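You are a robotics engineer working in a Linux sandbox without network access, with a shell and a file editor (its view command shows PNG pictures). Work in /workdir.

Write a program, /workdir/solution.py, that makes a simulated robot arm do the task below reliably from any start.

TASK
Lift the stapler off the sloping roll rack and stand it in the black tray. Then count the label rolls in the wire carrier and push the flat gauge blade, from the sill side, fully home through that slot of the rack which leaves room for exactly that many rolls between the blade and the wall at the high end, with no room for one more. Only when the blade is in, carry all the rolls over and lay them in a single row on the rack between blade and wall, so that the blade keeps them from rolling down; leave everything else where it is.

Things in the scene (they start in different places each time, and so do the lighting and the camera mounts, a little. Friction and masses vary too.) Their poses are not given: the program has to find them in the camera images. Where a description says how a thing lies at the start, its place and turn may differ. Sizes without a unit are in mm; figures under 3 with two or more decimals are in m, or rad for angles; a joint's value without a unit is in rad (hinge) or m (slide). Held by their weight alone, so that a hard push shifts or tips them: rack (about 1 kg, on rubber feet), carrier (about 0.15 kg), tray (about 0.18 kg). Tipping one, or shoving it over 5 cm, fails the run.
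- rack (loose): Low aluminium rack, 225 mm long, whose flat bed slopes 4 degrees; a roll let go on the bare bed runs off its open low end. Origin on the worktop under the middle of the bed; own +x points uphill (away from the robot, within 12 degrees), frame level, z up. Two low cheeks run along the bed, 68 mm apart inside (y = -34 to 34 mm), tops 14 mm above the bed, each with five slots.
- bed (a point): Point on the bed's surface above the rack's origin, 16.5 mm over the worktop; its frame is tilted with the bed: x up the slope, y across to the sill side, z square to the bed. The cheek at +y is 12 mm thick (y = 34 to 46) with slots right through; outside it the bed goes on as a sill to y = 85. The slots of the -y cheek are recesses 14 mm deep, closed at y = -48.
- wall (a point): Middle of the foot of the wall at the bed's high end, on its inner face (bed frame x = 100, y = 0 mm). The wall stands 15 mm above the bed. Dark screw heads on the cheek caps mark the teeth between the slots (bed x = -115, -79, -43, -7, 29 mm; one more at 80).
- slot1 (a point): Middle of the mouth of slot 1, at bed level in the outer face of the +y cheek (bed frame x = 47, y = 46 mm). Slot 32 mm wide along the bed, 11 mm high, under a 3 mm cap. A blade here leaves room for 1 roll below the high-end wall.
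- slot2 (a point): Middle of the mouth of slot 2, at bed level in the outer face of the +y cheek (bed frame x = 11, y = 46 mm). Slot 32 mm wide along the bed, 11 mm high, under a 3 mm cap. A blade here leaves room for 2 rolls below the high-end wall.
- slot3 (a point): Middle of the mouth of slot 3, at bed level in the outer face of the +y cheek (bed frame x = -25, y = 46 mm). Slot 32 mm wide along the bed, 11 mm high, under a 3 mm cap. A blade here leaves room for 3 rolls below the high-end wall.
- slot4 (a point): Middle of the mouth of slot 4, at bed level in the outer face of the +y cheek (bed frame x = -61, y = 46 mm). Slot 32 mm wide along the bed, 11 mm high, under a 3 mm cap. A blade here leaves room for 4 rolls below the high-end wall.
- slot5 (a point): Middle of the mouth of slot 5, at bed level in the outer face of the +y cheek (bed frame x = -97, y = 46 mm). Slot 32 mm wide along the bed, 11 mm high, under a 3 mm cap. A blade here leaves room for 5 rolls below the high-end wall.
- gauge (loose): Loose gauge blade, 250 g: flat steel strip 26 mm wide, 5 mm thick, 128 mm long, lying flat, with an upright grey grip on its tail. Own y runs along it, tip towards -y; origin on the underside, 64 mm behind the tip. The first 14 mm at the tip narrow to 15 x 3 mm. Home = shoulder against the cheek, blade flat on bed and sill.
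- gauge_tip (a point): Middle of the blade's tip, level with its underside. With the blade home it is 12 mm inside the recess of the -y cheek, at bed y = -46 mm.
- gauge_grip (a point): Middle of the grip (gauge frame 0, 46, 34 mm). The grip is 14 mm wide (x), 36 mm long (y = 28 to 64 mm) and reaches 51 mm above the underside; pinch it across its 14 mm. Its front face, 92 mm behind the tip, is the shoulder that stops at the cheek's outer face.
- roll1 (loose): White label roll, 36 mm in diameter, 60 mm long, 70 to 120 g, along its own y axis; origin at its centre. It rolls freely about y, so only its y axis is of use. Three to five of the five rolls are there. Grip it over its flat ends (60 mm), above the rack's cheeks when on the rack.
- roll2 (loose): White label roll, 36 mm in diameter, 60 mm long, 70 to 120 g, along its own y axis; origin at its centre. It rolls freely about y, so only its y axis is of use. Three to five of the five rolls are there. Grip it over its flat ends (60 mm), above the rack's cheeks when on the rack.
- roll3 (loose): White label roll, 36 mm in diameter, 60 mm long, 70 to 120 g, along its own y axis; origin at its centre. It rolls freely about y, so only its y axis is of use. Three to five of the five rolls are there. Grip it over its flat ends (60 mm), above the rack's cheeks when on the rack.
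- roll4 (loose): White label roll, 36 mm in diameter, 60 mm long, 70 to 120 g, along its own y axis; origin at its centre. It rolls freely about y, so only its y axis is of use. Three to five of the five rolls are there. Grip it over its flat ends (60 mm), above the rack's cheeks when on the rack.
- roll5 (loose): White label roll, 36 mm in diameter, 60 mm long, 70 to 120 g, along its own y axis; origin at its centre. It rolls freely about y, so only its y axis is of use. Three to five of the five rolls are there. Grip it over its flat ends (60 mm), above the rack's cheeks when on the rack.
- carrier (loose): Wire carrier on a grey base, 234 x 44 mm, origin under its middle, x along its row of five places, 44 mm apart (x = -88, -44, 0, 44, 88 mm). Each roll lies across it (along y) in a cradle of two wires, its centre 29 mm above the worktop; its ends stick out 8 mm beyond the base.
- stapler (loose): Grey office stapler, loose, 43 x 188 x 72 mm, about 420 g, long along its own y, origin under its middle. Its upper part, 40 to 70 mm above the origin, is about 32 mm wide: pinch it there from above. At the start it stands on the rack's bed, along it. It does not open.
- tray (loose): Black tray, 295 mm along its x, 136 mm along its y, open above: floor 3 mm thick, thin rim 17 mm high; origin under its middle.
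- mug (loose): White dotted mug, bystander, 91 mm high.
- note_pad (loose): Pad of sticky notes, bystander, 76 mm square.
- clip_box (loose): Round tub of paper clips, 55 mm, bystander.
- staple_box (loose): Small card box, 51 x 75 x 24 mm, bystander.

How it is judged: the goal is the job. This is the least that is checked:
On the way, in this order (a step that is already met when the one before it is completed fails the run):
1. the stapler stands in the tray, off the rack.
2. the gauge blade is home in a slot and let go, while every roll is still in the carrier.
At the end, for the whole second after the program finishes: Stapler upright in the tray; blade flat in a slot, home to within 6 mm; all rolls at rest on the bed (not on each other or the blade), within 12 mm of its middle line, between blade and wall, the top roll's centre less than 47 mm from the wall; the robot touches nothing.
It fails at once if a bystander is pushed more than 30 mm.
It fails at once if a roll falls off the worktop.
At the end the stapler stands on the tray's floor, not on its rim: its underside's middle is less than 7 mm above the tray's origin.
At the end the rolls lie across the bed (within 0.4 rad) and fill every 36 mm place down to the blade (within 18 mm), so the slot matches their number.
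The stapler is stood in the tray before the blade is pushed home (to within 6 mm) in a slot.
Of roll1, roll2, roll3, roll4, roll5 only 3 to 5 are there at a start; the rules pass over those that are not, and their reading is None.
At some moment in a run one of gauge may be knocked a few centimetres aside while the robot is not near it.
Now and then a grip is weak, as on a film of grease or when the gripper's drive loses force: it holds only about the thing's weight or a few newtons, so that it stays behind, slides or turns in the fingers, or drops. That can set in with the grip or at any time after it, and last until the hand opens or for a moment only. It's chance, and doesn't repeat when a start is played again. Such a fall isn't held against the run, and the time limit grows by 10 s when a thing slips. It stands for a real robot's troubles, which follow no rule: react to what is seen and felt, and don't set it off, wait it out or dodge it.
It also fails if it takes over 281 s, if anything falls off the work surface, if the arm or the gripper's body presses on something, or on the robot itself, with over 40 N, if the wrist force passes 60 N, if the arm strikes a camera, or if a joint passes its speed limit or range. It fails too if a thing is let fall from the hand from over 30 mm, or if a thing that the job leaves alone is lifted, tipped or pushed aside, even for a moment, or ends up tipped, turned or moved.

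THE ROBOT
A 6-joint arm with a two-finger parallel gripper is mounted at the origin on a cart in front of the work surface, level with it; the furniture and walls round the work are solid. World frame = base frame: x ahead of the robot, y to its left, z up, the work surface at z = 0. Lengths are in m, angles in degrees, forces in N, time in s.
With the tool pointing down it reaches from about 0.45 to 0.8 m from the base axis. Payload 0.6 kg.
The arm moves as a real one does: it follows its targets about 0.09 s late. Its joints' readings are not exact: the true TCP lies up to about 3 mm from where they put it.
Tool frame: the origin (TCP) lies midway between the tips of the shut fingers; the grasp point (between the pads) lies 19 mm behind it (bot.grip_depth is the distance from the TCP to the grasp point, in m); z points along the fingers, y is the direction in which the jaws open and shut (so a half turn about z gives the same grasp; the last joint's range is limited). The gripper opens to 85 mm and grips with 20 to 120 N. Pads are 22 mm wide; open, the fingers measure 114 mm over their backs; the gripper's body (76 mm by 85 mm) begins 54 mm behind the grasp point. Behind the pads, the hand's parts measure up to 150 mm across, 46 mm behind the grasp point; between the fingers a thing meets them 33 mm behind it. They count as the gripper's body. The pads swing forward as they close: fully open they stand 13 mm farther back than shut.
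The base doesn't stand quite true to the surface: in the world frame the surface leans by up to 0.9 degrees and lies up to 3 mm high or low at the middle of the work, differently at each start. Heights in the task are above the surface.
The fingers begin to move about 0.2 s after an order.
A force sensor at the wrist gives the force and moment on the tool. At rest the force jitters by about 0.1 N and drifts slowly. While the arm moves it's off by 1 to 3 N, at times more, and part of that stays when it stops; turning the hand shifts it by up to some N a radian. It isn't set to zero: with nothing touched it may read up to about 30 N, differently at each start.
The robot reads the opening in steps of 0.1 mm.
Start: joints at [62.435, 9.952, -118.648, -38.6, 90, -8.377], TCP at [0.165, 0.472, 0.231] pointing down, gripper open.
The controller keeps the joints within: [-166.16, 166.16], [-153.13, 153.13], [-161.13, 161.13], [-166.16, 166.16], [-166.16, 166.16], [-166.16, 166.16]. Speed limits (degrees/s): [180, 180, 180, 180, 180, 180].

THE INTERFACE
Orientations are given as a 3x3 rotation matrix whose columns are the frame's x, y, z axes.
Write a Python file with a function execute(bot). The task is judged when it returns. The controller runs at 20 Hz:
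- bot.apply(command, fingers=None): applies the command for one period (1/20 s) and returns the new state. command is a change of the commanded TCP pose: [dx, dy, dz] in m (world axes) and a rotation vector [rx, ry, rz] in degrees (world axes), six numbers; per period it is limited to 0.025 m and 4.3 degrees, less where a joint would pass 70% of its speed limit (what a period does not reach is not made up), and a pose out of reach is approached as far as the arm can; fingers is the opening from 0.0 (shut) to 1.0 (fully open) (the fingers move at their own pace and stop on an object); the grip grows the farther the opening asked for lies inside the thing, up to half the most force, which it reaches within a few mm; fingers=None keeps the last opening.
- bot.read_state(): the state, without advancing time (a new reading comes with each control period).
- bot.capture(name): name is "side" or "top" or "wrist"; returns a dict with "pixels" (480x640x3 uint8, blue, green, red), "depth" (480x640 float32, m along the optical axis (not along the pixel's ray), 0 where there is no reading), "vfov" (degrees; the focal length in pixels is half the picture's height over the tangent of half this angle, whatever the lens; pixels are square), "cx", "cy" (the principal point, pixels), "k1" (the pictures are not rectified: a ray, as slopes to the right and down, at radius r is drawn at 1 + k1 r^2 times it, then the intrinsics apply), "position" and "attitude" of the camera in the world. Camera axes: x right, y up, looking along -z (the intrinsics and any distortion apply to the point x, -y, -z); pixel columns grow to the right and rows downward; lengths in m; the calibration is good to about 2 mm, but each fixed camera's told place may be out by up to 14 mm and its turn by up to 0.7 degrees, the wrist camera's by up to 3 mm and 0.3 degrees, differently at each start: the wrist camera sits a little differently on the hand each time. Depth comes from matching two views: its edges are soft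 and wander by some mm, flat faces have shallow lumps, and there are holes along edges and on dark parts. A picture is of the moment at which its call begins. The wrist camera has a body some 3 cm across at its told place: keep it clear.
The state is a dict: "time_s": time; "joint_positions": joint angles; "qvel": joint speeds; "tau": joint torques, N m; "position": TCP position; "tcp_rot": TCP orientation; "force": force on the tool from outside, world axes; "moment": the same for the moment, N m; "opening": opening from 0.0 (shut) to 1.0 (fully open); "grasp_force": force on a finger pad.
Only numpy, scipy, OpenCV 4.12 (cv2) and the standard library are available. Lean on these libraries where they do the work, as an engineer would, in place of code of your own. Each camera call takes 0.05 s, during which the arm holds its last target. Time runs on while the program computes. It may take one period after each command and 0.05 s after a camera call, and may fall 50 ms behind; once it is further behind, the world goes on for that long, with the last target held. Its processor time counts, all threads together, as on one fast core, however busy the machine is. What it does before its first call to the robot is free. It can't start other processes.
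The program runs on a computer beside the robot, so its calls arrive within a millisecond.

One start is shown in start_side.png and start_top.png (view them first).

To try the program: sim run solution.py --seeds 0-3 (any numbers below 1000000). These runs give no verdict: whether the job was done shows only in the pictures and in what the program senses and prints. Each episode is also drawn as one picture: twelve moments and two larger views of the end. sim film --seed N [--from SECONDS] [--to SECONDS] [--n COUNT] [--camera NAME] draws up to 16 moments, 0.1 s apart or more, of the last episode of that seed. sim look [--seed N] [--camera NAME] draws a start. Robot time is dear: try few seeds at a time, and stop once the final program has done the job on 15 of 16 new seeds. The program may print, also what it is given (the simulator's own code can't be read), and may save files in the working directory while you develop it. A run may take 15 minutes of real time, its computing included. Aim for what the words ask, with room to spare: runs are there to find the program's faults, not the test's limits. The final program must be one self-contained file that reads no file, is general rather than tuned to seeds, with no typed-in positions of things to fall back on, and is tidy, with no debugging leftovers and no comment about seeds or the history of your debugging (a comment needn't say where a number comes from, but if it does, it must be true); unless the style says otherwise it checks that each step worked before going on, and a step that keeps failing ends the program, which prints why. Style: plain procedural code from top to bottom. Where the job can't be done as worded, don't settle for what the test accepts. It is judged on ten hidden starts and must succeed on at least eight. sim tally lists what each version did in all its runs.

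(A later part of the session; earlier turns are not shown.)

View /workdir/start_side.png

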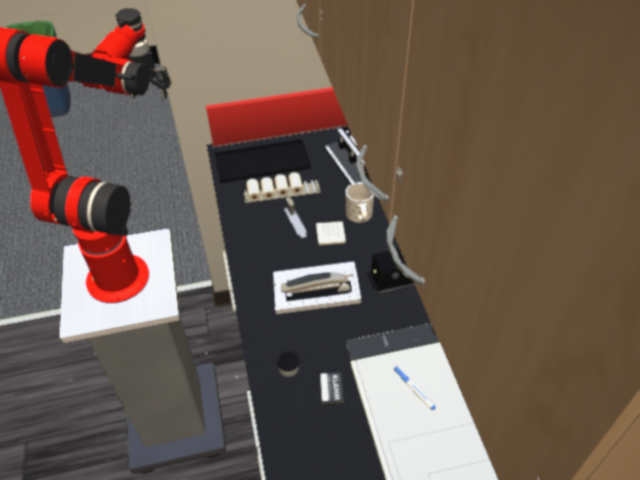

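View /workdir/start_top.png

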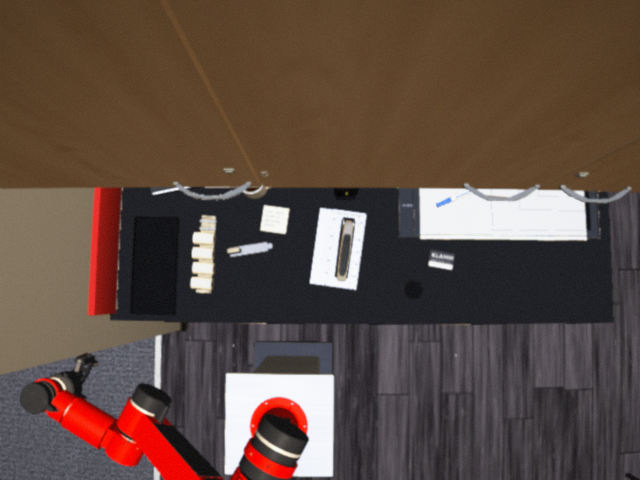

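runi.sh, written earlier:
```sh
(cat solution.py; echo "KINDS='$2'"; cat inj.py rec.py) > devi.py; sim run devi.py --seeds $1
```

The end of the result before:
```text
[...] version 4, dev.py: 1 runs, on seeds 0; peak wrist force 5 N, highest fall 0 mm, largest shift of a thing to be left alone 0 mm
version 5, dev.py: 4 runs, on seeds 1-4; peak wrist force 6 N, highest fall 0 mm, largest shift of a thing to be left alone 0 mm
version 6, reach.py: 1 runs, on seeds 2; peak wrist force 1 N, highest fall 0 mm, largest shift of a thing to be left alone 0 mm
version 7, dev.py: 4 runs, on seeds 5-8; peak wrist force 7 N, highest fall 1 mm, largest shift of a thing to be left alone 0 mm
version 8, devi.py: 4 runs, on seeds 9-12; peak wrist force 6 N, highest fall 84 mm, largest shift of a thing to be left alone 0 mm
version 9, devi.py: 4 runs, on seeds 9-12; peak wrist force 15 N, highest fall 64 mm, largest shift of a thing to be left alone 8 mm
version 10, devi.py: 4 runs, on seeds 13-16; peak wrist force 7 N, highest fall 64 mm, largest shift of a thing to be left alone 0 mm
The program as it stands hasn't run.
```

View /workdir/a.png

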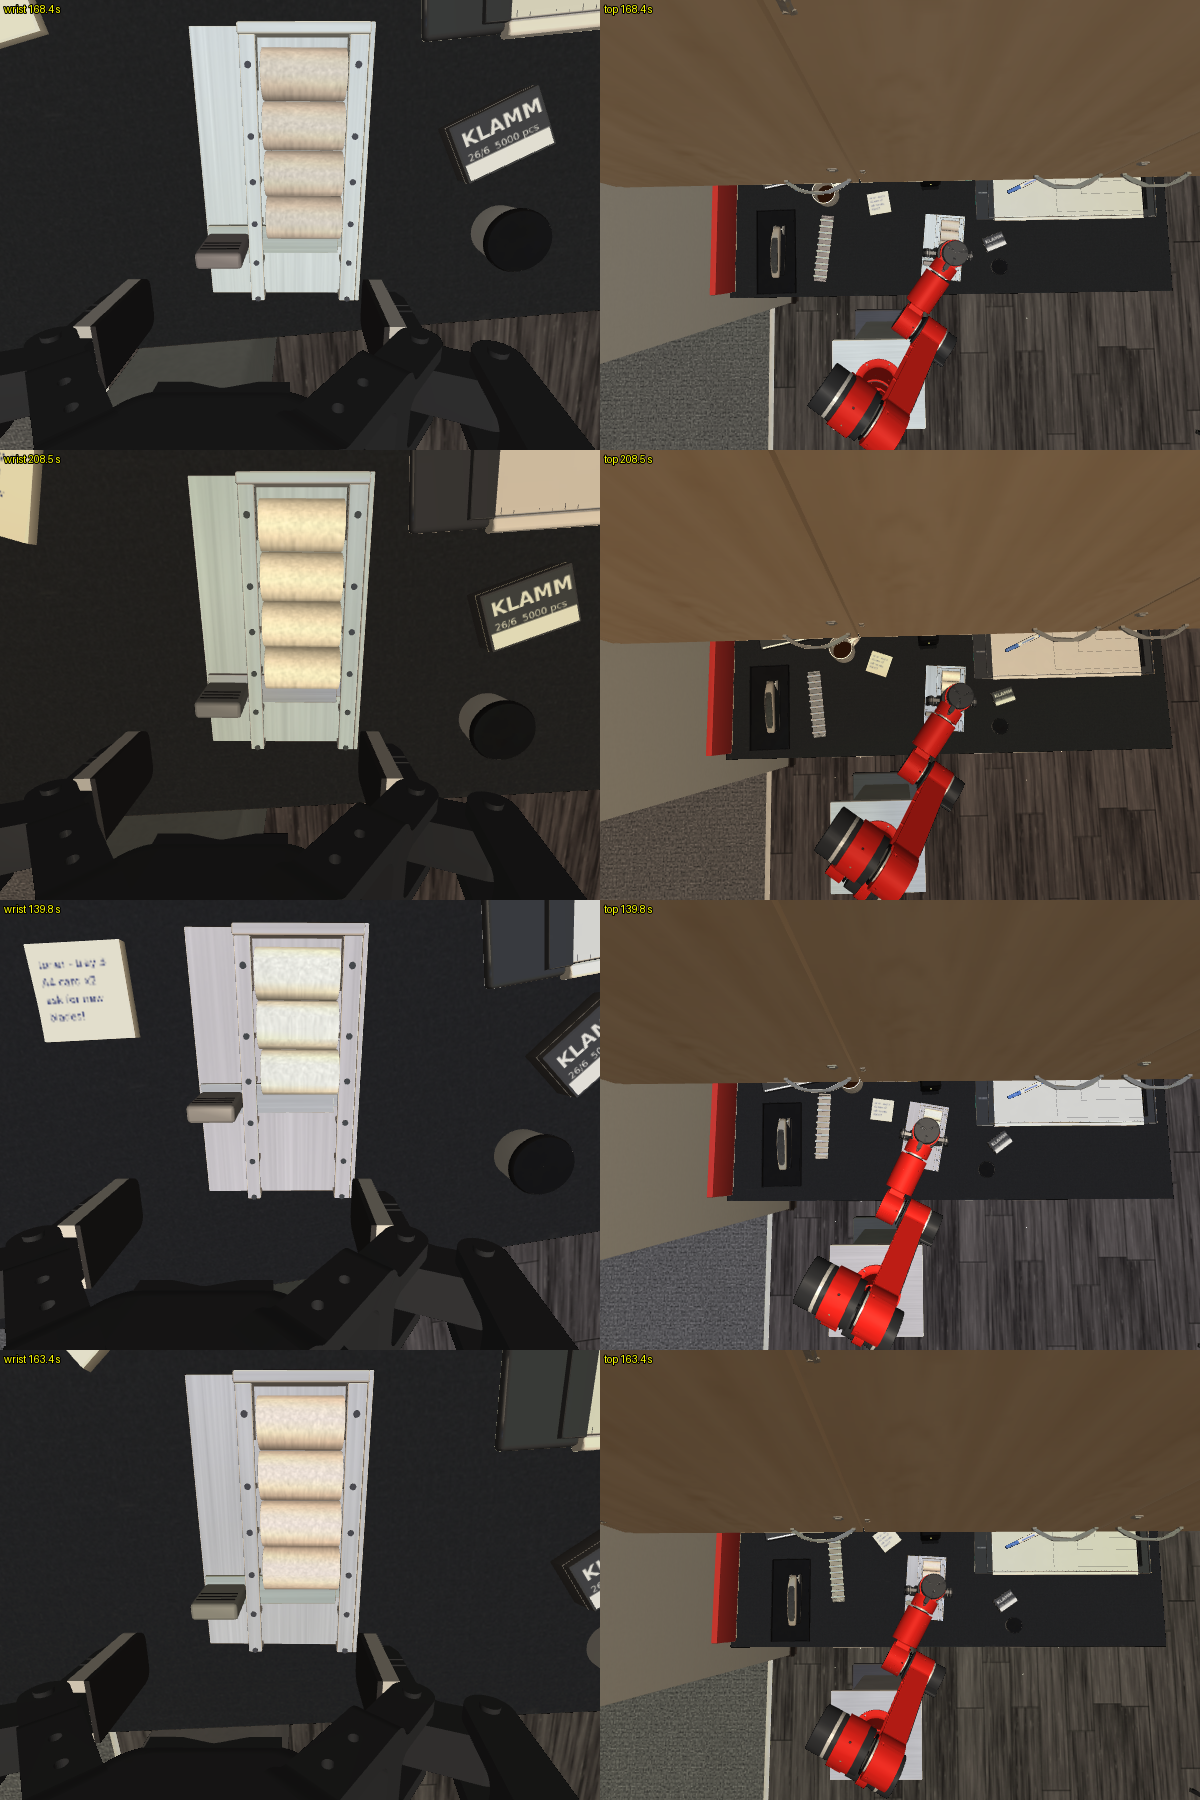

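```bash
cd /workdir; grep -H choose_grip data/r_*.txt | grep -c "0.036"; grep -A8 -m1 "choose_grip.*0.036" <(tr '\n' ' ' < data/r_24677888.txt | sed 's/ \([0-9]*\.[0-9]*-[0-9]*\.[0-9]* #\)/\n\1/g') | cut -c1-170
cat >> inj.py <<'E'
_lay=lay_roll; _s=[0]
def lay_roll(bot,x):
    if 'stand' not in KINDS or _s[0]: return _lay(bot,x)
    _s[0]=1; g=beside_rack(0.16,0.03); g[:3,:3]=scene['bed'][:3,:3]@turn('y',4)@DOWN
    lift(bot,g,ROLL_OUTLINE,(-0.024,0.024,0.038),ROLL_RADIUS); _carry(bot,g); set_down(bot); release(bot,0.072)
    r=min(find_rolls(look(bot,g[:3,3],0,0.15,0.03)),key=lambda r:np.linalg.norm(r[:3,3]-g[:3,3]))
    grasp(bot,r@frame((0,0,0),turn('z',-90)@DOWN@turn('y',50))@frame((0,0,0.006)),0.036,0.016)
    move(bot,raised(hand['pose'],0.03)); move(bot,hand['pose']@frame(rotation=turn('y',-90))); set_down(bot); set_fingers(bot,0.06); print('stood', bot.read_state()['time_s']); return False
E
python3 - <<'E'
from lib import *
import os
ims=[]
for t in ('24294503','24311468','24322692','24336771'):
    d=pickle.load(open('old/r_%s.pkl'%t,'rb')); row=[]
    L=[c for c in d['shots'] if c['s']['opening']>.95 and abs(c['s']['position'][2]-.17)<.005]
    f=lambda c:cv2.imdecode(c['pixels'],1)
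    ims.append(np.hstack([cv2.resize(x,None,fx=.6,fy=.6) for x in (f(d['shots'][3]),f(L[0]),f(L[-1]))]))
cv2.imwrite('a.png',np.vstack(ims))
E
mv data/r_* old/; bash runi.sh 17-18 "stand"
```

View /workdir/a.png

```text
0
94.56-94.56 #31 choose_grip(<[ 454.6 -134.2   19.4] y-2.2 p0.4>) -> (array([[-0. , -1. ,  0. ,  0.5],        [-1. ,  0. , -0. , -0.1],        [ 0. , -0. , -1. ,  0. ],   
97.36-98.96 #31 feel( <[ 454.2 -146.2   10.5] y-92.2 p0.2> 0.0400 6) -> False left[0. 0. 0.]
94.56-99.41 #31 grasp( <[ 454.2 -146.2   10.5] y-92.2 p0.2> 0.0360 0.0160) -> True open 33.3 f 59
99.41-100.31 #31 lift( <[497.6 -92.2  50. ] y-93.8 p0.0> (-0.045, 0.045, 0.035) (-0.04, 0.04, 0.026) 0.0120) -> True
100.31-101.06 #31 carry_over( <[497.6 -92.2  50. ] y-93.8 p0.0> 0.1500) -> True
101.06-105.66 #31 feel( <[497.6 -92.2   8. ] y-93.8 p0.0> 0.0200 2.5000) -> True left[ 0.1 -0.2 -3.3]
105.66-106.21 #31 feel( <[497.8 -92.3   8. ] y-93.8 p0.0> 0.0100 2.5000) -> True left[ 0.1 -0.4 -3.3]
101.06-106.21 #31 set_down() -> None
110.36-110.36 #32 find_bed() -> <[ 496.2 -262.4   19.3] y-3.8 p4.5>
seed 17: ran (188.0 s, 6.6 s of it while the program computed)
  peaks (forces smoothed over 0.04 s; joint_speed as a share of its limit): {'wrist_N': 9.92, 'joint_speed': 0.41}
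  printed:
    The stapler stands in the tray.
    The blade did not go home; looking for it again.
    The blade is home in slot 5.
    stood 88.525
    The roll is not on the bed yet; looking for it again.
    The roll is not on the bed yet; looking for it again.
    All rolls lie between blade and wall.
    tag 24926620 camera err -2.7128067431724272e-05
seed 18: ran (60.51 s, 2.06 s of it while the program computed)
  peaks (forces smoothed over 0.04 s; joint_speed as a share of its limit): {'wrist_N': 5.96, 'joint_speed': 0.41}
  printed:
    Traceback (most recent call last):
      File "/workdir/devi.py", line 985, in execute
        try: _execute(B)
             ~~~~~~~~^^^
      File "/workdir/devi.py", line 916, in execute
        lay_rolls(bot, rolls)
        ~~~~~~~~~^^^^^^^^^^^^
      File "/workdir/devi.py", line 877, in lay_rolls
        done = lay_roll(bot, x)
      File "/workdir/devi.py", line 949, in lay_roll
        r=min(find_rolls(look(bot,g[:3,3],0,0.15,0.03)),key=lambda r:np.linalg.norm(r[:3,3]-g[:3,3]))
    ValueError: min() iterable argument is empty
    The stapler stands in the tray.
    The blade is home in slot 5.
    Traceback (most recent call last):
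      File "/workdir/devi.py", line 985, in execute
        try: _execute(B)
             ~~~~~~~~^^^
      File "/workdir/devi.py", line 916, in execute
        lay_rolls(bot, rolls)
        ~~~~~~~~~^^^^^^^^^^^^
      File "/workdir/devi.py", line 877, in lay_rolls
        done = lay_roll(bot, x)
      File "/workdir/devi.py", line 949, in lay_roll
        r=min(find_rolls(look(bot,g[:3,3],0,0.15,0.03)),key=lambda r:np.linalg.norm(r[:3,3]-g[:3,3]))
    ValueError: min() iterable argument is empty
    
    tag 24790156 camera err 0.0009567456843902826
seed 17 drawn, picture: /workdir/pics/film_37_17.png
seed 18 drawn, picture: /workdir/pics/film_37_18.png
2 run
```

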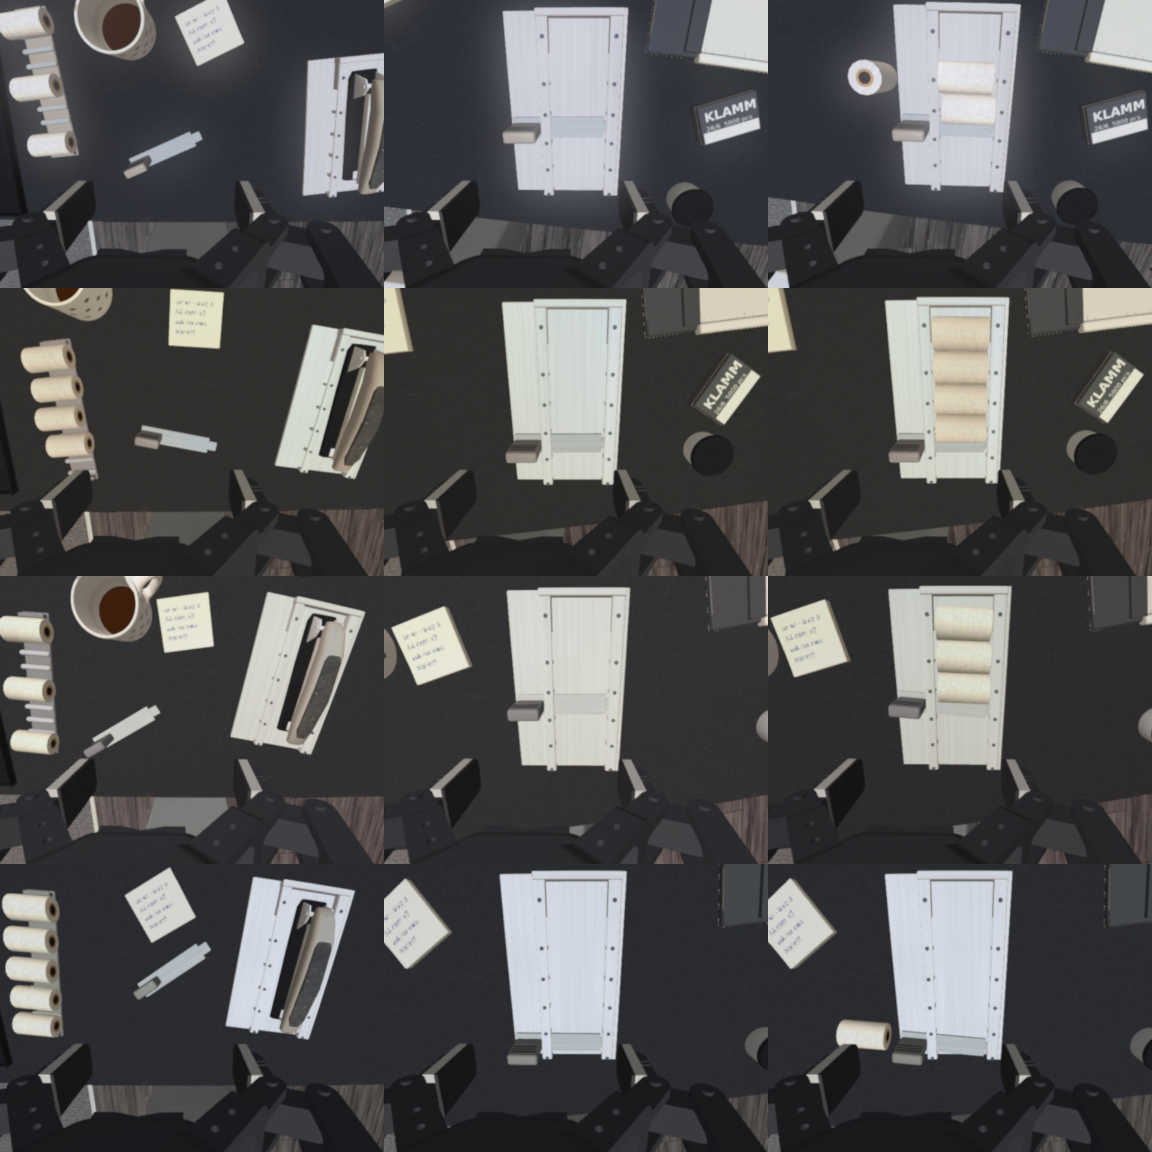

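```bash
cd /workdir; tail -12 data/r_24790156.txt | cut -c1-200; python3 slips.py;  sed -n '/find_gauge/,/push_home/p' data/r_24926620.txt | sed -n '2,34p'| cut -c1-170;  python3 - <<'E'
from lib import *
import solution as S
d=load('24790156'); i=len(d['shots'])-1; v=view(S,d,i); print(v['table_grey'])
cv2.imwrite('a.png',np.hstack([d['shots'][i]['pixels'],zcol(v['heights'])]))
E
sim film --seed 17 --from 96 --to 116 --n 12
```

View /workdir/a.png

```text
48.87-48.92 #18 find_gauge() -> <[ 404.1 -144.8   13.4] y-100.0 p-0.0> bed<[-96.   64.1   0.1] y-90.5 p0.0>
48.92-48.99 #18 find_rolls() -> [] bed[]
51.54-52.17 #19 find_rolls() -> [<[407.7 201.8  33.7] y0.6 p0.8>,<[451.6 198.3  34.3] y1.8 p0.8>,<[495.7 198.6  35. ] y1.0 p0.8>] bed[]
52.17-52.17 #19 choose_grip(<[407.7 201.8  33.7] y0.6 p0.8>) -> (array([[ 1. ,  0. ,  0. ,  0.4],
       [ 0. , -1. , -0. ,  0.2],
       [ 0. ,  0. , -1. ,  0. ],
       [ 0. ,  0. ,  0. ,  1. ]]), 0.06)
53.17-54.77 #19 feel( <[407.8 201.8  30.7] y0.6 p0.8> 0.0400 6) -> False left[0. 0. 0.]
52.17-55.22 #19 grasp( <[407.8 201.8  30.7] y0.6 p0.8> 0.0600 0.0160) -> True open 57.7 f 63
55.22-55.57 #19 lift( <[504.5 -64.4  30. ] y-9.5 p0.8> (-0.024, 0.024, 0.05) (-0.024, 0.024, 0.038) 0.0180) -> False
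55.62-55.62 #19 set_down() -> None
59.02-59.14 #20 find_rolls() -> [] bed[]
24790156 14.6-20.2 o 31.1..31.1 g 59..60 | 34.7-43.4 o 13.1..13.1 g 60..61 | 55.4-55.6 o 45.0..59.6 g 0..10
24926620 14.7-19.7 o 31.0..31.2 g 34..59 | 34.4-34.8 o 2.6..13.7 g 0..61 | 43.3-51.9 o 13.1..13.1 g 61..62 | 63.9-70.5 o 57.7..57.7 g 64..65 | 117.9-122.6 o 57.7..57.7 g 64..64 | 131.8-137.4 o 57.7..57.7 g 64..64 | 146.5-152.3 o 57.7..57.7 g 64..64 | 161.3-167.1 o 57.7..57.7 g 64..64 | 176.4-182.2 o 57.7..57.7 g 64..64
9.65-9.65 #5 find_gauge() -> <[486.   70.4   7. ] y-98.7 p-0.5> bed<[-32.3 335.9 -12.4] y-95.7 p0.3>
9.65-9.88 #5 find_rolls() -> [<[396.1 192.1  37.5] y1.6 p0.3>,<[440.1 190.4  37.9] y0.6 p0.3>,<[484.5 193.7  38. ] y1.7 p0.3>,<[528.  194.7  38.2] y1.1 p0.3>,<[572.2 199.
9.88-10.06 #5 find_rolls() -> [<[396.3 190.8  36.7] y1.1 p0.2>,<[440.2 186.7  37. ] y1.6 p0.3>,<[484.3 191.9  37.2] y1.6 p0.3>,<[528.3 191.8  37.4] y1.4 p0.2>,<[571.3 197
10.06-10.27 #5 find_rolls() -> [<[439.6 186.1  36.3] y1.8 p0.2>,<[483.4 189.6  36.3] y1.1 p0.2>,<[527.3 190.2  36.6] y2.0 p0.2>,<[571.4 195.8  36.7] y1.8 p0.2>] bed[]
10.27-10.33 #5 find_rolls() -> [] bed[]
10.33-10.41 #5 find_rolls() -> [] bed[]
11.46-11.46 #6 find_stapler() -> <[ 486.7 -260.8   89.1] y-5.3 p4.2>
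11.46-11.46 #6 stapler_in_tray(<[ 486.7 -260.8   89.1] y-5.3 p4.2>) -> False
12.51-14.11 #6 feel( <[ 489.5 -260.6   51.2] y-5.3 p4.2> 0.0400 6) -> False left[0. 0. 0.]
11.46-14.76 #6 grasp( <[ 489.5 -260.6   51.2] y-5.3 p4.2> 0.0320 0.0350) -> True open 31.1 f 59
14.76-14.81 #7 stapler_ends() -> [-65.9 -24.3]
15.16-15.21 #8 stapler_ends() -> [-64.  -21.5]
15.21-15.66 #8 lift( <[511.9 340.8  45.9] y-0.0 p0.2> (-0.105, 0.105, 0.04) (-0.105, 0.105, 0.03) 0.0360) -> True
15.66-17.96 #8 carry_over( <[511.9 340.8  45.9] y-0.0 p0.2> 0.4200) -> True
17.96-18.01 #9 stapler_ends() -> [-66.5 -23.4]
18.56-19.71 #9 feel( <[511.9 340.8  37.9] y-0.0 p0.2> 0.0080 2.5000) -> True left[  0.6  -0.5 -14.6]
22.31-22.31 #10 find_stapler() -> <[507.9 339.7  83.1] y-2.1 p0.3>
22.31-22.31 #10 stapler_in_tray(<[507.9 339.7  83.1] y-2.1 p0.3>) -> True
24.76-25.17 #11 find_rolls() -> [<[393.5 188.6  37.1] y2.0 p0.2>,<[437.8 185.8  37.1] y1.9 p0.2>,<[481.1 190.3  37.4] y1.8 p0.2>,<[525.1 190.4  37.7] y1.9 p0.2>,<[569.4 1
27.92-27.92 #12 find_bed() -> <[ 497.8 -268.4   19.4] y-3.0 p4.1>
27.92-27.98 #12 find_gauge() -> None
30.18-30.23 #13 find_gauge() -> <[449.   27.8   5.7] y-96.5 p-0.6> bed<[-65.1 293.1 -11.4] y-93.5 p0.1>
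31.18-31.18 #14 find_gauge() -> <[447.8  27.7   5.6] y-95.4 p-0.6> bed<[-66.3 293.  -11.4] y-92.4 p0.1>
32.18-33.78 #14 feel( <[447.5  25.5  22.6] y-95.4 p-0.6> 0.0400 6) -> False left[0. 0. 0.]
31.18-34.33 #14 grasp( <[447.5  25.5  22.6] y-95.4 p-0.6> 0.0140 0.0240) -> True open 13.1 f 62
34.33-34.78 #14 lift( <[408.2 -99.6  33.2] y-93.0 p-0.5> (-0.028, 0.12, 0.028) (-0.028, 0.028, 0.018) 0.0170) -> False
34.78-34.78 #14 set_down() -> None
37.98-37.98 #15 find_bed() -> <[ 497.8 -268.4   19.4] y-3.0 p4.1>
37.98-38.06 #15 find_gauge() -> None
40.01-40.01 #16 find_gauge() -> <[447.7  27.7   5.6] y-94.1 p-0.6> bed<[-66.4 292.9 -11.9] y-91.1 p0.0>
41.06-42.66 #16 feel( <[447.5  25.6  22.5] y-94.1 p-0.6> 0.0400 6) -> False left[0. 0. 0.]
40.06-43.21 #16 grasp( <[447.5  25.6  22.5] y-94.1 p-0.6> 0.0140 0.0240) -> True open 13.1 f 62
43.21-43.66 #16 lift( <[408.3 -99.6  33.5] y-93.0 p-0.5> (-0.028, 0.12, 0.028) (-0.028, 0.028, 0.018) 0.0170) -> True
50.0
picture: /workdir/pics/part_1_17.png
```

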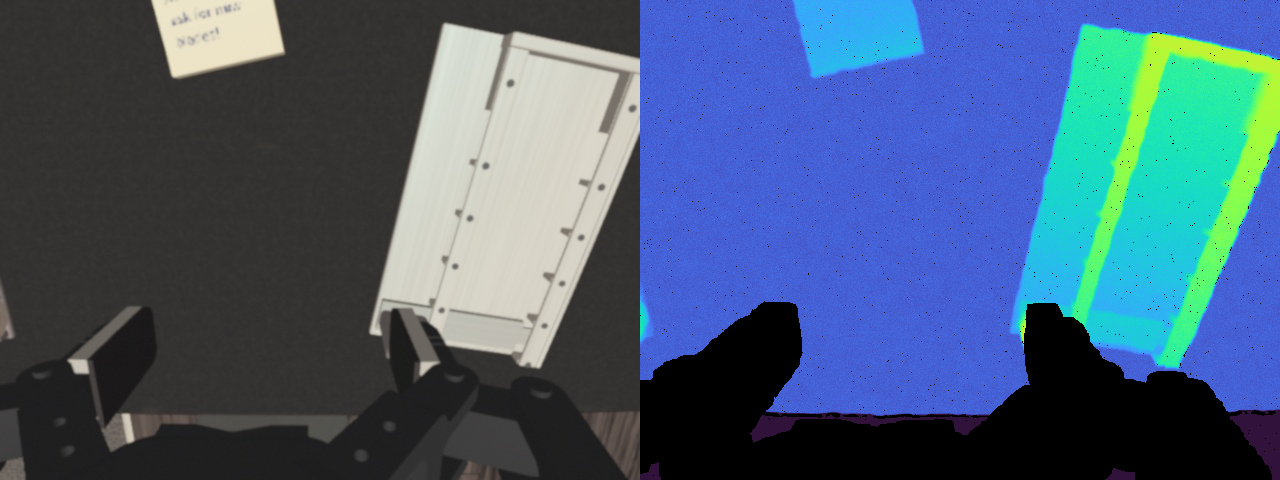

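```bash
cd /workdir; mv old/r_* data/; cat > marg.py <<'E'
from lib import *
import solution as S, inspect
exec(inspect.getsource(S.find_tray).replace("    if score <","    print('tray %.2f'%score,end=' ')\n    if score <"),S.__dict__)
seen=set()
for f in sorted(glob.glob('data/r_*.pkl')):
    t=f[7:-4]; d=load(t); k=round(d['shots'][1]['err'],7)
    if k in seen: continue
    seen.add(k); V=[view(S,d,i) for i in range(1,6)]; print(t,end=' '); tr=S.find_tray(V)
    b=lambda fn:''.join('-' if fn(v) is None else 'X' for v in V)
    print('y %.3f'%tr[1,3],'bed',b(S.find_bed),'stapler',b(S.find_stapler),'gauge',b(S.find_gauge),'rolls',[len(S.find_rolls(v)) for v in V],len(S.merge_rolls(V)), (d['scene']['bed'][:2,3]*1000).round(), round(S.heading(d['scene']['bed'])))
E
python3 marg.py; mv data/r_* old/; cat solution.py | sed -n '1,60p;395,900p'; awk 'length>100' solution.py
```

```text
23410444 tray 0.90 y 0.400 bed ---XX stapler --XXX gauge XXX-- rolls [2, 3, 3, 0, 0] 3 [ 520. -235.] -9
23432605 tray 0.98 y 0.392 bed ---XX stapler --XXX gauge XXX-- rolls [4, 4, 4, 0, 0] 4 [ 534. -242.] 11
23438464 tray 0.94 y 0.364 bed ---XX stapler --XXX gauge XXXX- rolls [4, 4, 4, 0, 0] 4 [ 485. -256.] -9
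23448977 tray 1.00 y 0.340 bed ---XX stapler --XXX gauge XXXX- rolls [5, 5, 5, 0, 0] 5 [ 502. -223.] 2
23722188 tray 0.93 y 0.384 bed ---XX stapler --XXX gauge XXX-- rolls [2, 3, 2, 0, 0] 3 [ 494. -224.] -10
23735856 tray 0.93 y 0.384 bed ---XX stapler --XXX gauge -XXX- rolls [3, 4, 4, 0, 0] 4 [ 493. -253.] -5
23755424 tray 0.97 y 0.340 bed --XXX stapler --XXX gauge -XX-- rolls [3, 3, 3, 0, 0] 3 [ 519. -178.] -6
23805407 tray 0.95 y 0.356 bed ---XX stapler --XXX gauge -XXX- rolls [5, 5, 5, 0, 0] 5 [ 492. -252.] -3
24103728 tray 0.94 y 0.360 bed ---XX stapler --XXX gauge XXXX- rolls [3, 3, 3, 0, 0] 3 [ 487. -282.] 7
24105711 tray 0.94 y 0.372 bed ---XX stapler --XXX gauge -XXX- rolls [4, 4, 4, 0, 0] 4 [ 498. -262.] -8
24106222 tray 0.97 y 0.392 bed ---X- stapler --XXX gauge XXX-- rolls [3, 3, 3, 0, 0] 3 [ 523. -187.] -11
24108780 tray 0.92 y 0.388 bed --XXX stapler --XXX gauge -XXX- rolls [5, 5, 5, 0, 0] 5 [ 528. -173.] -7
24598934 tray 0.96 y 0.332 bed --XX- stapler --XXX gauge XXXX- rolls [3, 3, 3, 0, 0] 3 [ 524. -188.] -10
24626569 tray 0.94 y 0.356 bed ---XX stapler --XXX gauge XXX-- rolls [4, 4, 3, 0, 0] 4 [ 470. -252.] -5
24631164 tray 0.93 y 0.304 bed ---X- stapler --XXX gauge -XXX- rolls [4, 4, 3, 0, 0] 4 [ 513. -193.] -3
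24677888 tray 0.91 y 0.368 bed ---XX stapler --XXX gauge XXXX- rolls [4, 4, 4, 0, 0] 4 [ 496. -262.] -4
24790156 tray 0.96 y 0.356 bed ---X- stapler --XXX gauge XXXX- rolls [5, 5, 5, 0, 0] 5 [ 488. -224.] -10
24926620 tray 0.96 y 0.356 bed ---XX stapler --XXX gauge -XXX- rolls [5, 5, 4, 0, 0] 5 [ 500. -267.] -3
"""Clear the stapler off the roll rack, set the gauge blade and lay the label rolls behind it.

Everything is found with the wrist camera. Poses are 4x4 matrices in the world frame and
lengths are in metres. Each job step is a loop: look, act if needed, and look again.
"""
import cv2
import numpy as np
from scipy.optimize import least_squares
from scipy.sparse.csgraph import connected_components
from scipy.spatial import KDTree
from scipy.spatial.transform import Rotation

PERIOD = 0.05
FULL_OPENING = 0.085
TRIES = 6
LEAST_REACH = 0.35                  # nearer to its base the arm folds onto itself

ROLL_RADIUS = 0.018
ROLL_LENGTH = 0.060
ROLL_SPARE = 0.016                  # how much wider than a roll the fingers come down
WALL_X = 0.100
CHEEK_Y = 0.046
BLADE_HALF_WIDTH = 0.013
BLADE_THICKNESS = 0.005
GRIP_HEIGHT = 0.051
GRIP_TO_TIP = 0.110
HOME_Y = 0.064                      # bed y of the middle of the grip when the blade is home
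SCREWS = np.array([(x, y, 0.0146) for y in (-0.0405, 0.0405)
                   for x in (-0.115, -0.079, -0.043, -0.007, 0.029, 0.080)])

# Camera stations from which the whole worktop is seen, and the height map that covers it.
SWEEP = [(0.49, y) for y in (0.35, 0.18, 0.0, -0.18, -0.33)]
SWEEP_HEIGHT = 0.24
MAP_CORNER = np.array([0.25, -0.55])
MAP_CELL = 0.004
MAP_SHAPE = (140, 270)

# Outlines (x from, x to, half width) in the tool frame of the fingers with each load.
STAPLER_OUTLINE = (-0.105, 0.105, 0.040)
GAUGE_OUTLINE = (-0.028, 0.120, 0.028)
ROLL_OUTLINE = (-0.024, 0.024, 0.050)

hand = {}       # commanded pose and opening, and the camera's sideways error
scene = {}      # height map, tray and bed


class Failure(Exception):
    """A step of the job cannot be done."""


# ---------------------------------------------------------------- geometry

def frame(position=(0, 0, 0), rotation=np.eye(3)):
    pose = np.eye(4)
    pose[:3, :3], pose[:3, 3] = rotation, position
    return pose


def turn(axis, degrees):
    return Rotation.from_euler(axis, degrees, degrees=True).as_matrix()
                return gauge
    return None


def lying_rolls(view):
    """Stepping one radius inwards from the light surfaces, a roll's points gather on its axis."""
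    light = (np.abs(view["heights"] - 0.055) < 0.045) & (view["grey"] > 1.6 * view["table_grey"])
    share = cv2.GaussianBlur(light.astype(float), (0, 0), 2)
    smooth = cv2.GaussianBlur(np.where(light[..., None], view["points"], 0), (0, 0), 2)
    smooth = (smooth / np.maximum(share, 1e-6)[..., None])[::2, ::2]
    inner = share[::2, ::2] > 0.85
    normals = np.cross(*np.gradient(smooth, axis=(0, 1)))[inner]
    areas = np.linalg.norm(normals, axis=1)
    if len(areas) < 100:
        return []
    votes = smooth[inner] - ROLL_RADIUS * normals / np.maximum(areas, 1e-12)[:, None]
    crowd = KDTree(votes).query_ball_point(votes, 0.003, return_length=True)
    votes = votes[crowd * np.median(areas) > 75e-6]
    if len(votes) < 50:
        return []
    tree = KDTree(votes)
    _, labels = connected_components(tree.sparse_distance_matrix(tree, 0.004), directed=False)
    rolls = []
    for label in np.flatnonzero(np.bincount(labels) > 50):
        line = votes[labels == label]
        middle = line.mean(axis=0)
        axis = np.linalg.svd(line - middle, full_matrices=False)[2][0]
        axis *= 1 if axis[1] > 0 else -1
        low, high = np.percentile((line - middle) @ axis, (1, 99))
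        if not 0.040 < high - low < 0.058 or abs(axis[2]) > 0.6:
            continue
        across = np.cross(axis, view["up"])
        roll = frame(middle + axis * (low + high) / 2, axes(across, np.cross(across, axis)))
        x, y, z = np.moveaxis(local(roll, view["points"][::2, ::2]), -1, 0)
        back = (np.abs(x) < 0.013) & (np.abs(y) < 0.025) & (np.abs(z - 0.015) < 0.010)
        misfit = np.abs(np.hypot(x[back], z[back]) - ROLL_RADIUS)
        if (back.sum() > 100 and np.percentile(misfit, 75) < 0.0014
                and np.percentile(view["grey"][::2, ::2][back], 25) > 140):
            rolls.append(roll)
    return rolls


def standing_rolls(view):
    """A dropped roll may end up on its end, where it shows as a flat disc."""
    rolls = []
    for level in np.arange(0.054, 0.082, 0.004):
        for points, heights in blobs(view, level, 400):
            middle, _, length, width = rectangle(points)
            if (0.032 < width and length < 0.042 and 0.004 < np.median(heights) - level < 0.008
                    and np.percentile(heights, 95) < level + 0.010):
                centre = (*middle, np.median(points[:, 2]) - ROLL_LENGTH / 2)
                rolls.append(frame(centre, turn("x", 90)))
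    return rolls


def find_rolls(view):
    """Frames at the centres of the rolls, y along the axis, nearest to the robot first."""
    return sorted(lying_rolls(view) + standing_rolls(view), key=lambda roll: roll[0, 3])


def sweep(bot):
    """Views of the whole worktop, taken one by one from the nearer end."""
    for place in SWEEP if hand["pose"][1, 3] > 0 else SWEEP[::-1]:
        yield look(bot, place, 0, SWEEP_HEIGHT)


def first_found(find, views, name):
    for view in views:
        pose = find(view)
        if pose is not None:
            return pose
    raise Failure(f"the {name} is nowhere to be seen the right way up")


def locate(bot, find, name, last, yaw, height, ahead):
    """Look closely where a thing was last; if it is not there, search the worktop for it."""
    pose = find(look(bot, last[:3, 3], yaw, height, ahead))
    if pose is None:
        pose = first_found(find, sweep(bot), name)
    if np.linalg.norm(pose[:2, 3] - last[:2, 3]) > 0.025:
        closer = find(look(bot, pose[:3, 3], yaw, height, ahead))
        pose = pose if closer is None else closer
    return pose


def look_at_rack(bot, yaw, height, spot):
    """View the bed point `spot` with the hand turned by yaw from the bed, and update the bed."""
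    bed = scene["bed"]
    view = look(bot, (bed @ (*spot, 0, 1))[:3], heading(bed) + yaw, height)
    bed = find_bed(view)
    if bed is not None:
        scene["bed"] = bed
    return view


# ---------------------------------------------------------------- handling

def covered_cells(pose, outline):
    """Height map cells under an outline held at a tool pose."""
    back, front, half_width = outline
    x, y = np.mgrid[back:front:MAP_CELL / 2, -half_width:half_width:MAP_CELL / 2]
    return map_cells(np.c_[x.ravel(), y.ravel()] @ pose[:3, :2].T + pose[:3, 3])[0]


def grasp(bot, pose, width, spare):
    """Come down on a thing of the given width and pinch it. Returns whether it is held."""
    hand["opening"] = min(width + spare, FULL_OPENING)
    above = pose @ frame((0, 0, -0.045))
    rise(bot, above[2, 3])
    move(bot, raised(above, max(0.12 - above[2, 3], 0)))
    move(bot, above, 0.15)
    if feel(bot, pose, 0.04, 6):
        if local(pose, hand["pose"][:3, 3])[2] < -0.008:
            return False
        move(bot, hand["pose"] @ frame((0, 0, -0.003)))
    set_fingers(bot, max(width - 0.015, 0))
    return abs(opening(bot) - width) < 0.007


def holding(bot):
    return opening(bot) > hand["opening"] + 0.005


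def carry_to(bot, goal, speed):
    """Move with a load. Stops and returns False if the load is lost or runs into something."""
    rest = bot.read_state()["force"]
    for pose in glide(goal, speed):
        state = command(bot, pose)
        if np.linalg.norm(state["force"] - rest) > 14:
            command(bot, frame(state["position"], pose[:3, :3]))
            return False
        if not holding(bot):
            return False
    return True


def clear_height(goal, outline, hang):
    """TCP height at which a load hanging `hang` below it clears everything on the way to goal."""
    tops = [scene["heights"][covered_cells(pose, outline)].max(initial=0)
            for pose in between(hand["pose"], goal, np.linspace(0, 1, 30))]
    return max(tops) + hang + 0.015


def lift(bot, goal, outline, own_outline, hang):
    """Lift the load just high enough for its way to goal."""
    scene["heights"][covered_cells(hand["pose"], own_outline)] = 0
    height = max(clear_height(goal, outline, hang), hand["pose"][2, 3] + 0.020, goal[2, 3])
    return carry_to(bot, raised(hand["pose"], height - hand["pose"][2, 3]), 0.15)


def carry_over(bot, goal, speed=0.3):
    return carry_to(bot, raised(goal, hand["pose"][2, 3] - goal[2, 3]), speed)


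def set_down(bot):
    """Lower whatever is still in the fingers until it rests on something."""
    for speed in (0.02, 0.01):
        if holding(bot):
            feel(bot, raised(hand["pose"], 0.008 - hand["pose"][2, 3]), speed, 2.5)


def beside_rack(y, height):
    """Tool pose, facing the rack, over the free worktop at bed y."""
    spot = (scene["bed"] @ (-0.01, y, 0, 1))[:2]
    return frame((*spot, height), turn("z", heading(scene["bed"]) - 90) @ DOWN)


def release(bot, width):
    """Open to width and draw the fingers straight back."""
    set_fingers(bot, max(min(width, FULL_OPENING), opening(bot)))
    move(bot, hand["pose"] @ frame((0, 0, -0.05)), 0.15)


# ---------------------------------------------------------------- the stapler

def stapler_in_tray(stapler):
    on_floor = local(scene["tray"], stapler[:3, 3])
    ends = [local(scene["tray"], (stapler @ (x, 0, 0, 1))[:3]) for x in (-0.094, 0.094)]
    return (abs(on_floor[2] - 0.070) < 0.005
            and all(abs(x) < 0.142 and abs(y) < 0.048 for x, y, _ in ends))


def stapler_ends(bot):
    """Tool z of the line of the held stapler's back, drawn out to its two ends."""
    x, y, z = photograph(bot)[1].reshape(-1, 3).T
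    back = (np.abs(x - 0.045) < 0.022) & (np.abs(y) < 0.006) & (np.abs(z + 0.02) < 0.04)
    if back.sum() < 200:
        return np.full(2, np.inf)
    return np.polyval(np.polyfit(x[back], z[back], 1), (-0.094, 0.094))


def transfer_stapler(bot, stapler):
    """One try at standing the stapler in the tray. Returns whether it was put down there."""
    reach, hang = 0.038, 0.033      # TCP below the stapler's back, and above its underside
    if not grasp(bot, stapler @ frame((0, 0, -reach), DOWN), 0.032, 0.035):
        return False
    # Off the tray's middle line, towards the robot, so that the hand keeps off the side wall.
    tray = scene["tray"]
    goal = tray @ frame((0, -0.015 * np.sign(tray[:2, 1] @ tray[:2, 3]), hang), DOWN)
    # It topples if it falls far: check the grip while it is low, and do not linger when it is high.
    ends = stapler_ends(bot)
    if not (carry_to(bot, raised(hand["pose"], 0.020), 0.1)
            and np.all(stapler_ends(bot) < ends + 0.007) and bot.read_state()["grasp_force"] > 30
            and lift(bot, goal, STAPLER_OUTLINE, (-0.105, 0.105, 0.030), hang + 0.003)
            and carry_over(bot, goal, 0.42)):
        set_down(bot)
        return False
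    sag = np.clip(np.nan_to_num(np.max(stapler_ends(bot) - ends), nan=1), 0, 0.05)
    if (carry_to(bot, raised(goal, sag + 0.010), 0.2)
            and not feel(bot, raised(goal, -0.008), 0.008, 2.5)):
        set_down(bot)
    return holding(bot)


def clear_stapler(bot, stapler):
    for attempt in range(TRIES + 1):
        stapler = locate(bot, find_stapler, "stapler", stapler, 0, 0.21, 0.01)
        if stapler_in_tray(stapler):
            return
        if attempt < TRIES:
            if not transfer_stapler(bot, stapler):
                print("The stapler was not held; looking for it again.")
            stapler = frame(hand["pose"][:3, 3])
            release(bot, 0.055)
    raise Failure("the stapler could not be stood in the tray")


# ---------------------------------------------------------------- the gauge

def slot_x(count):
    return 0.083 - 0.036 * count


def gauge_home(gauge, count):
    x, y, z = local(scene["bed"], gauge[:3, 3])
    return (abs(x - slot_x(count)) < 0.006 and y < HOME_Y + 0.003 and abs(z) < 0.003
            and gauge[:3, 0] @ scene["bed"][:3, 1] < -0.9)


def held_gauge(bot):
    """The gauge's frame in the tool frame, or None if it does not lie well in the fingers.
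    The pads fix its side position and heading; the camera gives its height and pitch."""
    hold(bot, 0.2)
    points = photograph(bot)[1].reshape(-1, 3)
    x, y, z = points.T
    blade = points[(np.abs(x - 0.055) < 0.030) & (np.abs(y) < 0.008) & (np.abs(z - 0.015) < 0.022)]
    if len(blade) < 1000:
        return None
    plane = fit_plane(blade, np.array([0, 0, np.median(blade[:, 2])]), (0.01, 0.003, 0.0015))
    if plane is None or abs(plane[0]) > 0.1 or abs(plane[2] - 0.012) > 0.008:
        return None
    return frame((-GAUGE_GRIP[0, 3], 0, plane[2] + BLADE_THICKNESS),
                 axes((1, 0, 0), (plane[0], 0, -1)))


def push_home(bot, goal):
    """Slide the held blade to the tool pose goal and on until its shoulder is felt.
    Returns False if it jams on the way."""
    if feel(bot, goal @ frame((-0.005, 0, 0)), 0.035, 5):
        return False
    feel(bot, goal @ frame((0.004, 0, 0)), 0.005, 1.5)
    feel(bot, hand["pose"] @ frame((0, 0, 0.002)), 0.005, 1.5)
    return holding(bot)


def slot_pose(count, short, height):
    """The gauge's frame when it is `short` of home in its slot and `height` over the bed."""
    return scene["bed"] @ frame((slot_x(count), HOME_Y + short, height), turn("z", -90))


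def reseat_gauge(bot, gauge, count):
    """One try at pushing on a blade whose tip is in a slot already."""
    x, y, z = local(scene["bed"], gauge[:3, 3])
    if abs(x - slot_x(count)) > 0.025:
        raise Failure("the blade is in the wrong slot")
    short = y - HOME_Y
    if short < 0.04:                        # this deep, the slot keeps it straight and flat
        gauge = slot_pose(count, short, 0) @ frame((0, x - slot_x(count), 0))
    if not grasp(bot, gauge @ GAUGE_GRIP, 0.014, 0.024):
        return False
    return (not feel(bot, slot_pose(count, short, 0.0015) @ GAUGE_GRIP, 0.008, 8)
            and push_home(bot, slot_pose(count, 0, 0.0015) @ GAUGE_GRIP))


def park_gauge(bot):
    """Lay a blade that is still held flat on the worktop beside the sill."""
    goal = beside_rack(0.21, 0.065)
    if holding(bot):
        carry_to(bot, raised(hand["pose"], goal[2, 3] - hand["pose"][2, 3]), 0.08)
        carry_to(bot, goal, 0.1)
        set_down(bot)


def insert_gauge(bot, gauge, count):
    """One try at picking the gauge up and pushing it home. Returns whether it went all the way."""
    entry, home = slot_pose(count, 0.102, 0.0025), slot_pose(count, 0, 0.0025)
    if not grasp(bot, gauge @ GAUGE_GRIP, 0.014, 0.024):
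        return False
    if not (lift(bot, entry @ GAUGE_GRIP, GAUGE_OUTLINE, (-0.028, 0.028, 0.018), GAUGE_GRIP[2, 3])
            and held_gauge(bot) is not None):
        set_down(bot)
        return False
    in_hand = held_gauge(bot) if carry_over(bot, entry @ GAUGE_GRIP) else None
    if in_hand is not None:
        grip = np.linalg.inv(in_hand)
        if (carry_to(bot, raised(entry @ grip, 0.008), 0.1)
                and not feel(bot, entry @ grip, 0.015, 3)):
            if push_home(bot, home @ grip):
                return True
            if local(home @ grip, hand["pose"][:3, 3])[0] > -0.035:
                return False                # far enough in to be let go
            feel(bot, entry @ grip, 0.035, 8)
    park_gauge(bot)
    return False


def seat_gauge(bot, gauge, count):
    for attempt in range(TRIES + 1):
        view = look_at_rack(bot, -90, 0.14, (-0.01, 0.07))
        seen = find_gauge(view)
        if seen is not None and gauge_home(seen, count):
            return
        if attempt < TRIES:
            gauge = gauge if seen is None else seen
            gauge = locate(bot, find_gauge, "gauge", gauge, -90, 0.15, 0.02)
            tip = (gauge @ (GRIP_TO_TIP, 0, 0, 1))[:3]
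            _, tip_y, tip_z = local(scene["bed"], tip)
            in_slot = over_rack(tip) and tip_y < CHEEK_Y and tip_z < 0.008
            if not (reseat_gauge if in_slot else insert_gauge)(bot, gauge, count):
                print("The blade did not go home; looking for it again.")
            gauge = frame(hand["pose"][:3, 3])
            release(bot, 0.038)
    raise Failure("the blade could not be pushed home")


# ---------------------------------------------------------------- the rolls

def merge_rolls(views):
    rolls = []
    for view in views:
        rolls += [roll for roll in find_rolls(view)
                  if all(np.linalg.norm(roll[:2, 3] - known[:2, 3]) > 0.02 for known in rolls)]
    return sorted(rolls, key=lambda roll: roll[0, 3])


def count_rolls(bot, rolls):
    """Look at the carrier until a second look confirms the highest count so far."""
    for attempt in range(TRIES):
        if rolls and attempt % 2 == 0:
            middle = np.mean([roll[:3, 3] for roll in rolls], axis=0)
            again = find_rolls(look(bot, middle, -90, 0.21, 0.05))
        else:
            again = merge_rolls(sweep(bot))
        if len(again) == len(rolls) and 3 <= len(rolls) <= 5:
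            return again
        rolls = max(rolls, again, key=len)
    raise Failure("the rolls could not be counted")


def hand_clearance(pose, width, roll):
    """Room between the hand, open to width at a tool pose, and the things round a roll.
    It is counted up to 1 cm, and turns negative as more of them lie within the hand."""
    cells = np.argwhere(scene["heights"] > pose[2, 3] - 0.008)
    tops = np.c_[MAP_CORNER + (cells + 0.5) * MAP_CELL, scene["heights"][tuple(cells.T)]]
    own = np.array([ROLL_RADIUS, ROLL_LENGTH / 2, ROLL_RADIUS]) + 0.008
    tops = tops[np.any(np.abs(local(roll, tops)) > own, axis=1)]
    points = local(pose, np.vstack([tops - (0, 0, drop) for drop in (0, 0.015, 0.03, 0.045)]))
    parts = [((0, 0, -0.027), (0.012, width / 2 + 0.015, 0.023)),       # fingers
             ((0, 0, -0.080), (0.020, width / 4 + 0.054, 0.030)),       # their links
             ((0, 0, -0.125), (0.040, 0.043, 0.052))]                   # body
    gaps = np.min([np.linalg.norm(np.maximum(np.abs(points - middle) - half, 0), axis=1)
                   for middle, half in parts], axis=0)
    return gaps.min(initial=0.01) - 0.0002 * np.sum(gaps == 0)


def choose_grip(roll):
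    """The tool pose with most room, and the width it grips. The grip over the ends is the one
    that can lay the roll on the bed; the hand may lean about the roll's axis for it."""
    if abs(roll[2, 1]) > 0.7:
        grips = [(frame(roll[:3, 3] + (0, 0, 0.005), turn("z", yaw) @ DOWN), 2 * ROLL_RADIUS)
                 for yaw in (-90, -60, -120, -30, 0, 30)]
    else:
        grips = [(roll @ frame(rotation=turn("y", -lean) @ DOWN) @ frame((0, 0, 0.003)),
                  ROLL_LENGTH) for lean in (0, 10, 20, 30, -15)]
        grips[1:] = [grip for grip in grips[1:]     # leaning draws the wrist towards the base
                     if np.linalg.norm((grip[0] @ (0, 0, -0.25, 1))[:2]) > LEAST_REACH + 0.03]
        yaw = -90 if heading(roll) > -30 else 90
        grips += [(roll @ frame((0, shift, -0.009), turn("z", yaw) @ DOWN), 2 * ROLL_RADIUS)
                  for shift in (0, 0.012, -0.012)]
    return max(grips, key=lambda grip: hand_clearance(grip[0], grip[1] + ROLL_SPARE, roll)
               + 0.008 * (grip[1] == ROLL_LENGTH))


def free_roll(bot, roll):
    """Lay a roll that is held by its sides where its ends can be reached."""
    standing = abs(roll[2, 1]) > 0.7
    goal = beside_rack(0.17, 0.05)
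    if lift(bot, goal, (-0.045, 0.045, 0.035), (-0.04, 0.04, 0.026), 0.035 if standing else 0.012):
        if carry_over(bot, goal, 0.15) and standing:
            carry_to(bot, hand["pose"] @ frame(rotation=turn("y", 50)), 0.1)
    set_down(bot)


def held_roll(bot):
    """The roll's centre in the tool frame, as seen, or else where the grip should have it."""
    centre = np.array([0, 0, -0.002])
    hold(bot, 0.2)
    points = photograph(bot)[1].reshape(-1, 3)
    x, y, z = points.T
    skin = points[(np.abs(y) < 0.015) & (np.hypot(x, z + 0.002) < 0.029)][::5, ::2]
    if len(skin) > 100:
        fit = least_squares(lambda guess: np.linalg.norm(skin - guess, axis=1) - ROLL_RADIUS,
                            centre[::2], loss="cauchy", f_scale=0.001)
        if np.median(np.abs(fit.fun)) < 0.0015:
            centre[::2] = fit.x
    return centre


def lay_roll(bot, x):
    """Lay a roll that is held by its ends on the bed at bed x. Returns whether it got there."""
    place = scene["bed"] @ frame((x, 0, ROLL_RADIUS), DOWN)
    if (lift(bot, place, ROLL_OUTLINE, (-0.024, 0.024, 0.038), ROLL_RADIUS)
            and carry_over(bot, place)):
        goal = place @ frame(-held_roll(bot))
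        if carry_to(bot, goal @ frame((0, 0, -0.028)), 0.12):
            feel(bot, goal @ frame((0, 0, -0.003)), 0.03, 3)
            feel(bot, goal @ frame((0, 0, 0.002)), 0.007, 1.5)
            return holding(bot)
    set_down(bot)
    return False


def on_bed(roll):
    x, y, z = local(scene["bed"], roll[:3, 3])
    return (-0.11 < x < WALL_X and abs(y) < 0.009 and abs(z - ROLL_RADIUS) < 0.0035
            and abs(roll[:3, 1] @ scene["bed"][:3, 1]) > 0.96)


def next_roll(bot, waiting):
    """Find a roll that is not laid yet: where one was last seen, or else anywhere."""
    swept = False
    for _ in range(2 * TRIES):
        if not waiting and not swept:
            waiting += [roll for roll in merge_rolls(sweep(bot)) if not on_bed(roll)]
            swept = True
        if not waiting:
            break
        last = waiting.pop(0)[:3, 3]
        loose = [roll for roll in find_rolls(look(bot, last, 0, 0.15, 0.03)) if not on_bed(roll)]
        if loose:
            roll = min(loose, key=lambda roll: np.linalg.norm(roll[:3, 3] - last))
            if np.linalg.norm(roll[:2, 3] - last[:2]) < 0.03:
                return roll
            waiting.insert(0, roll)
    raise Failure("a roll is missing")


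def lay_rolls(bot, waiting):
    count, laid = len(waiting), 0
    for _ in range(count + 2 * TRIES):
        view = look_at_rack(bot, 0, 0.17, (-0.035, 0.02))
        gauge = find_gauge(view)
        if gauge is None or not gauge_home(gauge, count):
            print("The blade does not look home; checking it.")
            seat_gauge(bot, scene["bed"] if gauge is None else gauge, count)
            continue
        rolls = find_rolls(view)
        in_row = sum(on_bed(roll) for roll in rolls)
        if in_row == count:
            return
        # Each roll is laid just uphill of where the blade or the row so far will stop it.
        laid = min(max(laid, in_row), count - 1)
        first = (local(scene["bed"], gauge[:3, 3])[0] + BLADE_HALF_WIDTH
                 + np.sqrt(ROLL_RADIUS ** 2 - (ROLL_RADIUS - BLADE_THICKNESS) ** 2))
        stop = first + 2 * ROLL_RADIUS * laid
        x = min(stop + 0.005, (stop + WALL_X - ROLL_RADIUS) / 2)
        waiting[:0] = [roll for roll in rolls if over_rack(roll[:3, 3]) and not on_bed(roll)]
        roll = next_roll(bot, waiting)
        pose, width = choose_grip(roll)
        done = False
        if grasp(bot, pose, width, ROLL_SPARE):
            if width == ROLL_LENGTH:
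                done = lay_roll(bot, x)
            else:
                free_roll(bot, roll)
        if not done:
            print("The roll is not on the bed yet; looking for it again.")
            waiting.insert(0, frame(hand["pose"][:3, 3]))
        release(bot, width + 0.012)
    raise Failure("the rolls could not all be laid on the bed")


# ---------------------------------------------------------------- the job

def leave_start(bot):
    """Draw the hand back from the side wall's corner, beside which the camera starts."""
    hand.clear()
    hand.update(pose=tool_pose(bot), opening=0.0, camera_error=0.0)
    move(bot, frame((0.01, -0.07, 0)) @ hand["pose"])
    move(bot, frame((0.33, 0.33, SWEEP_HEIGHT), DOWN))
    calibrate_camera(bot)
    # The arm has settled now, so its reading is the controller's target.
    hand["pose"] = tool_pose(bot)


def execute(bot):
```

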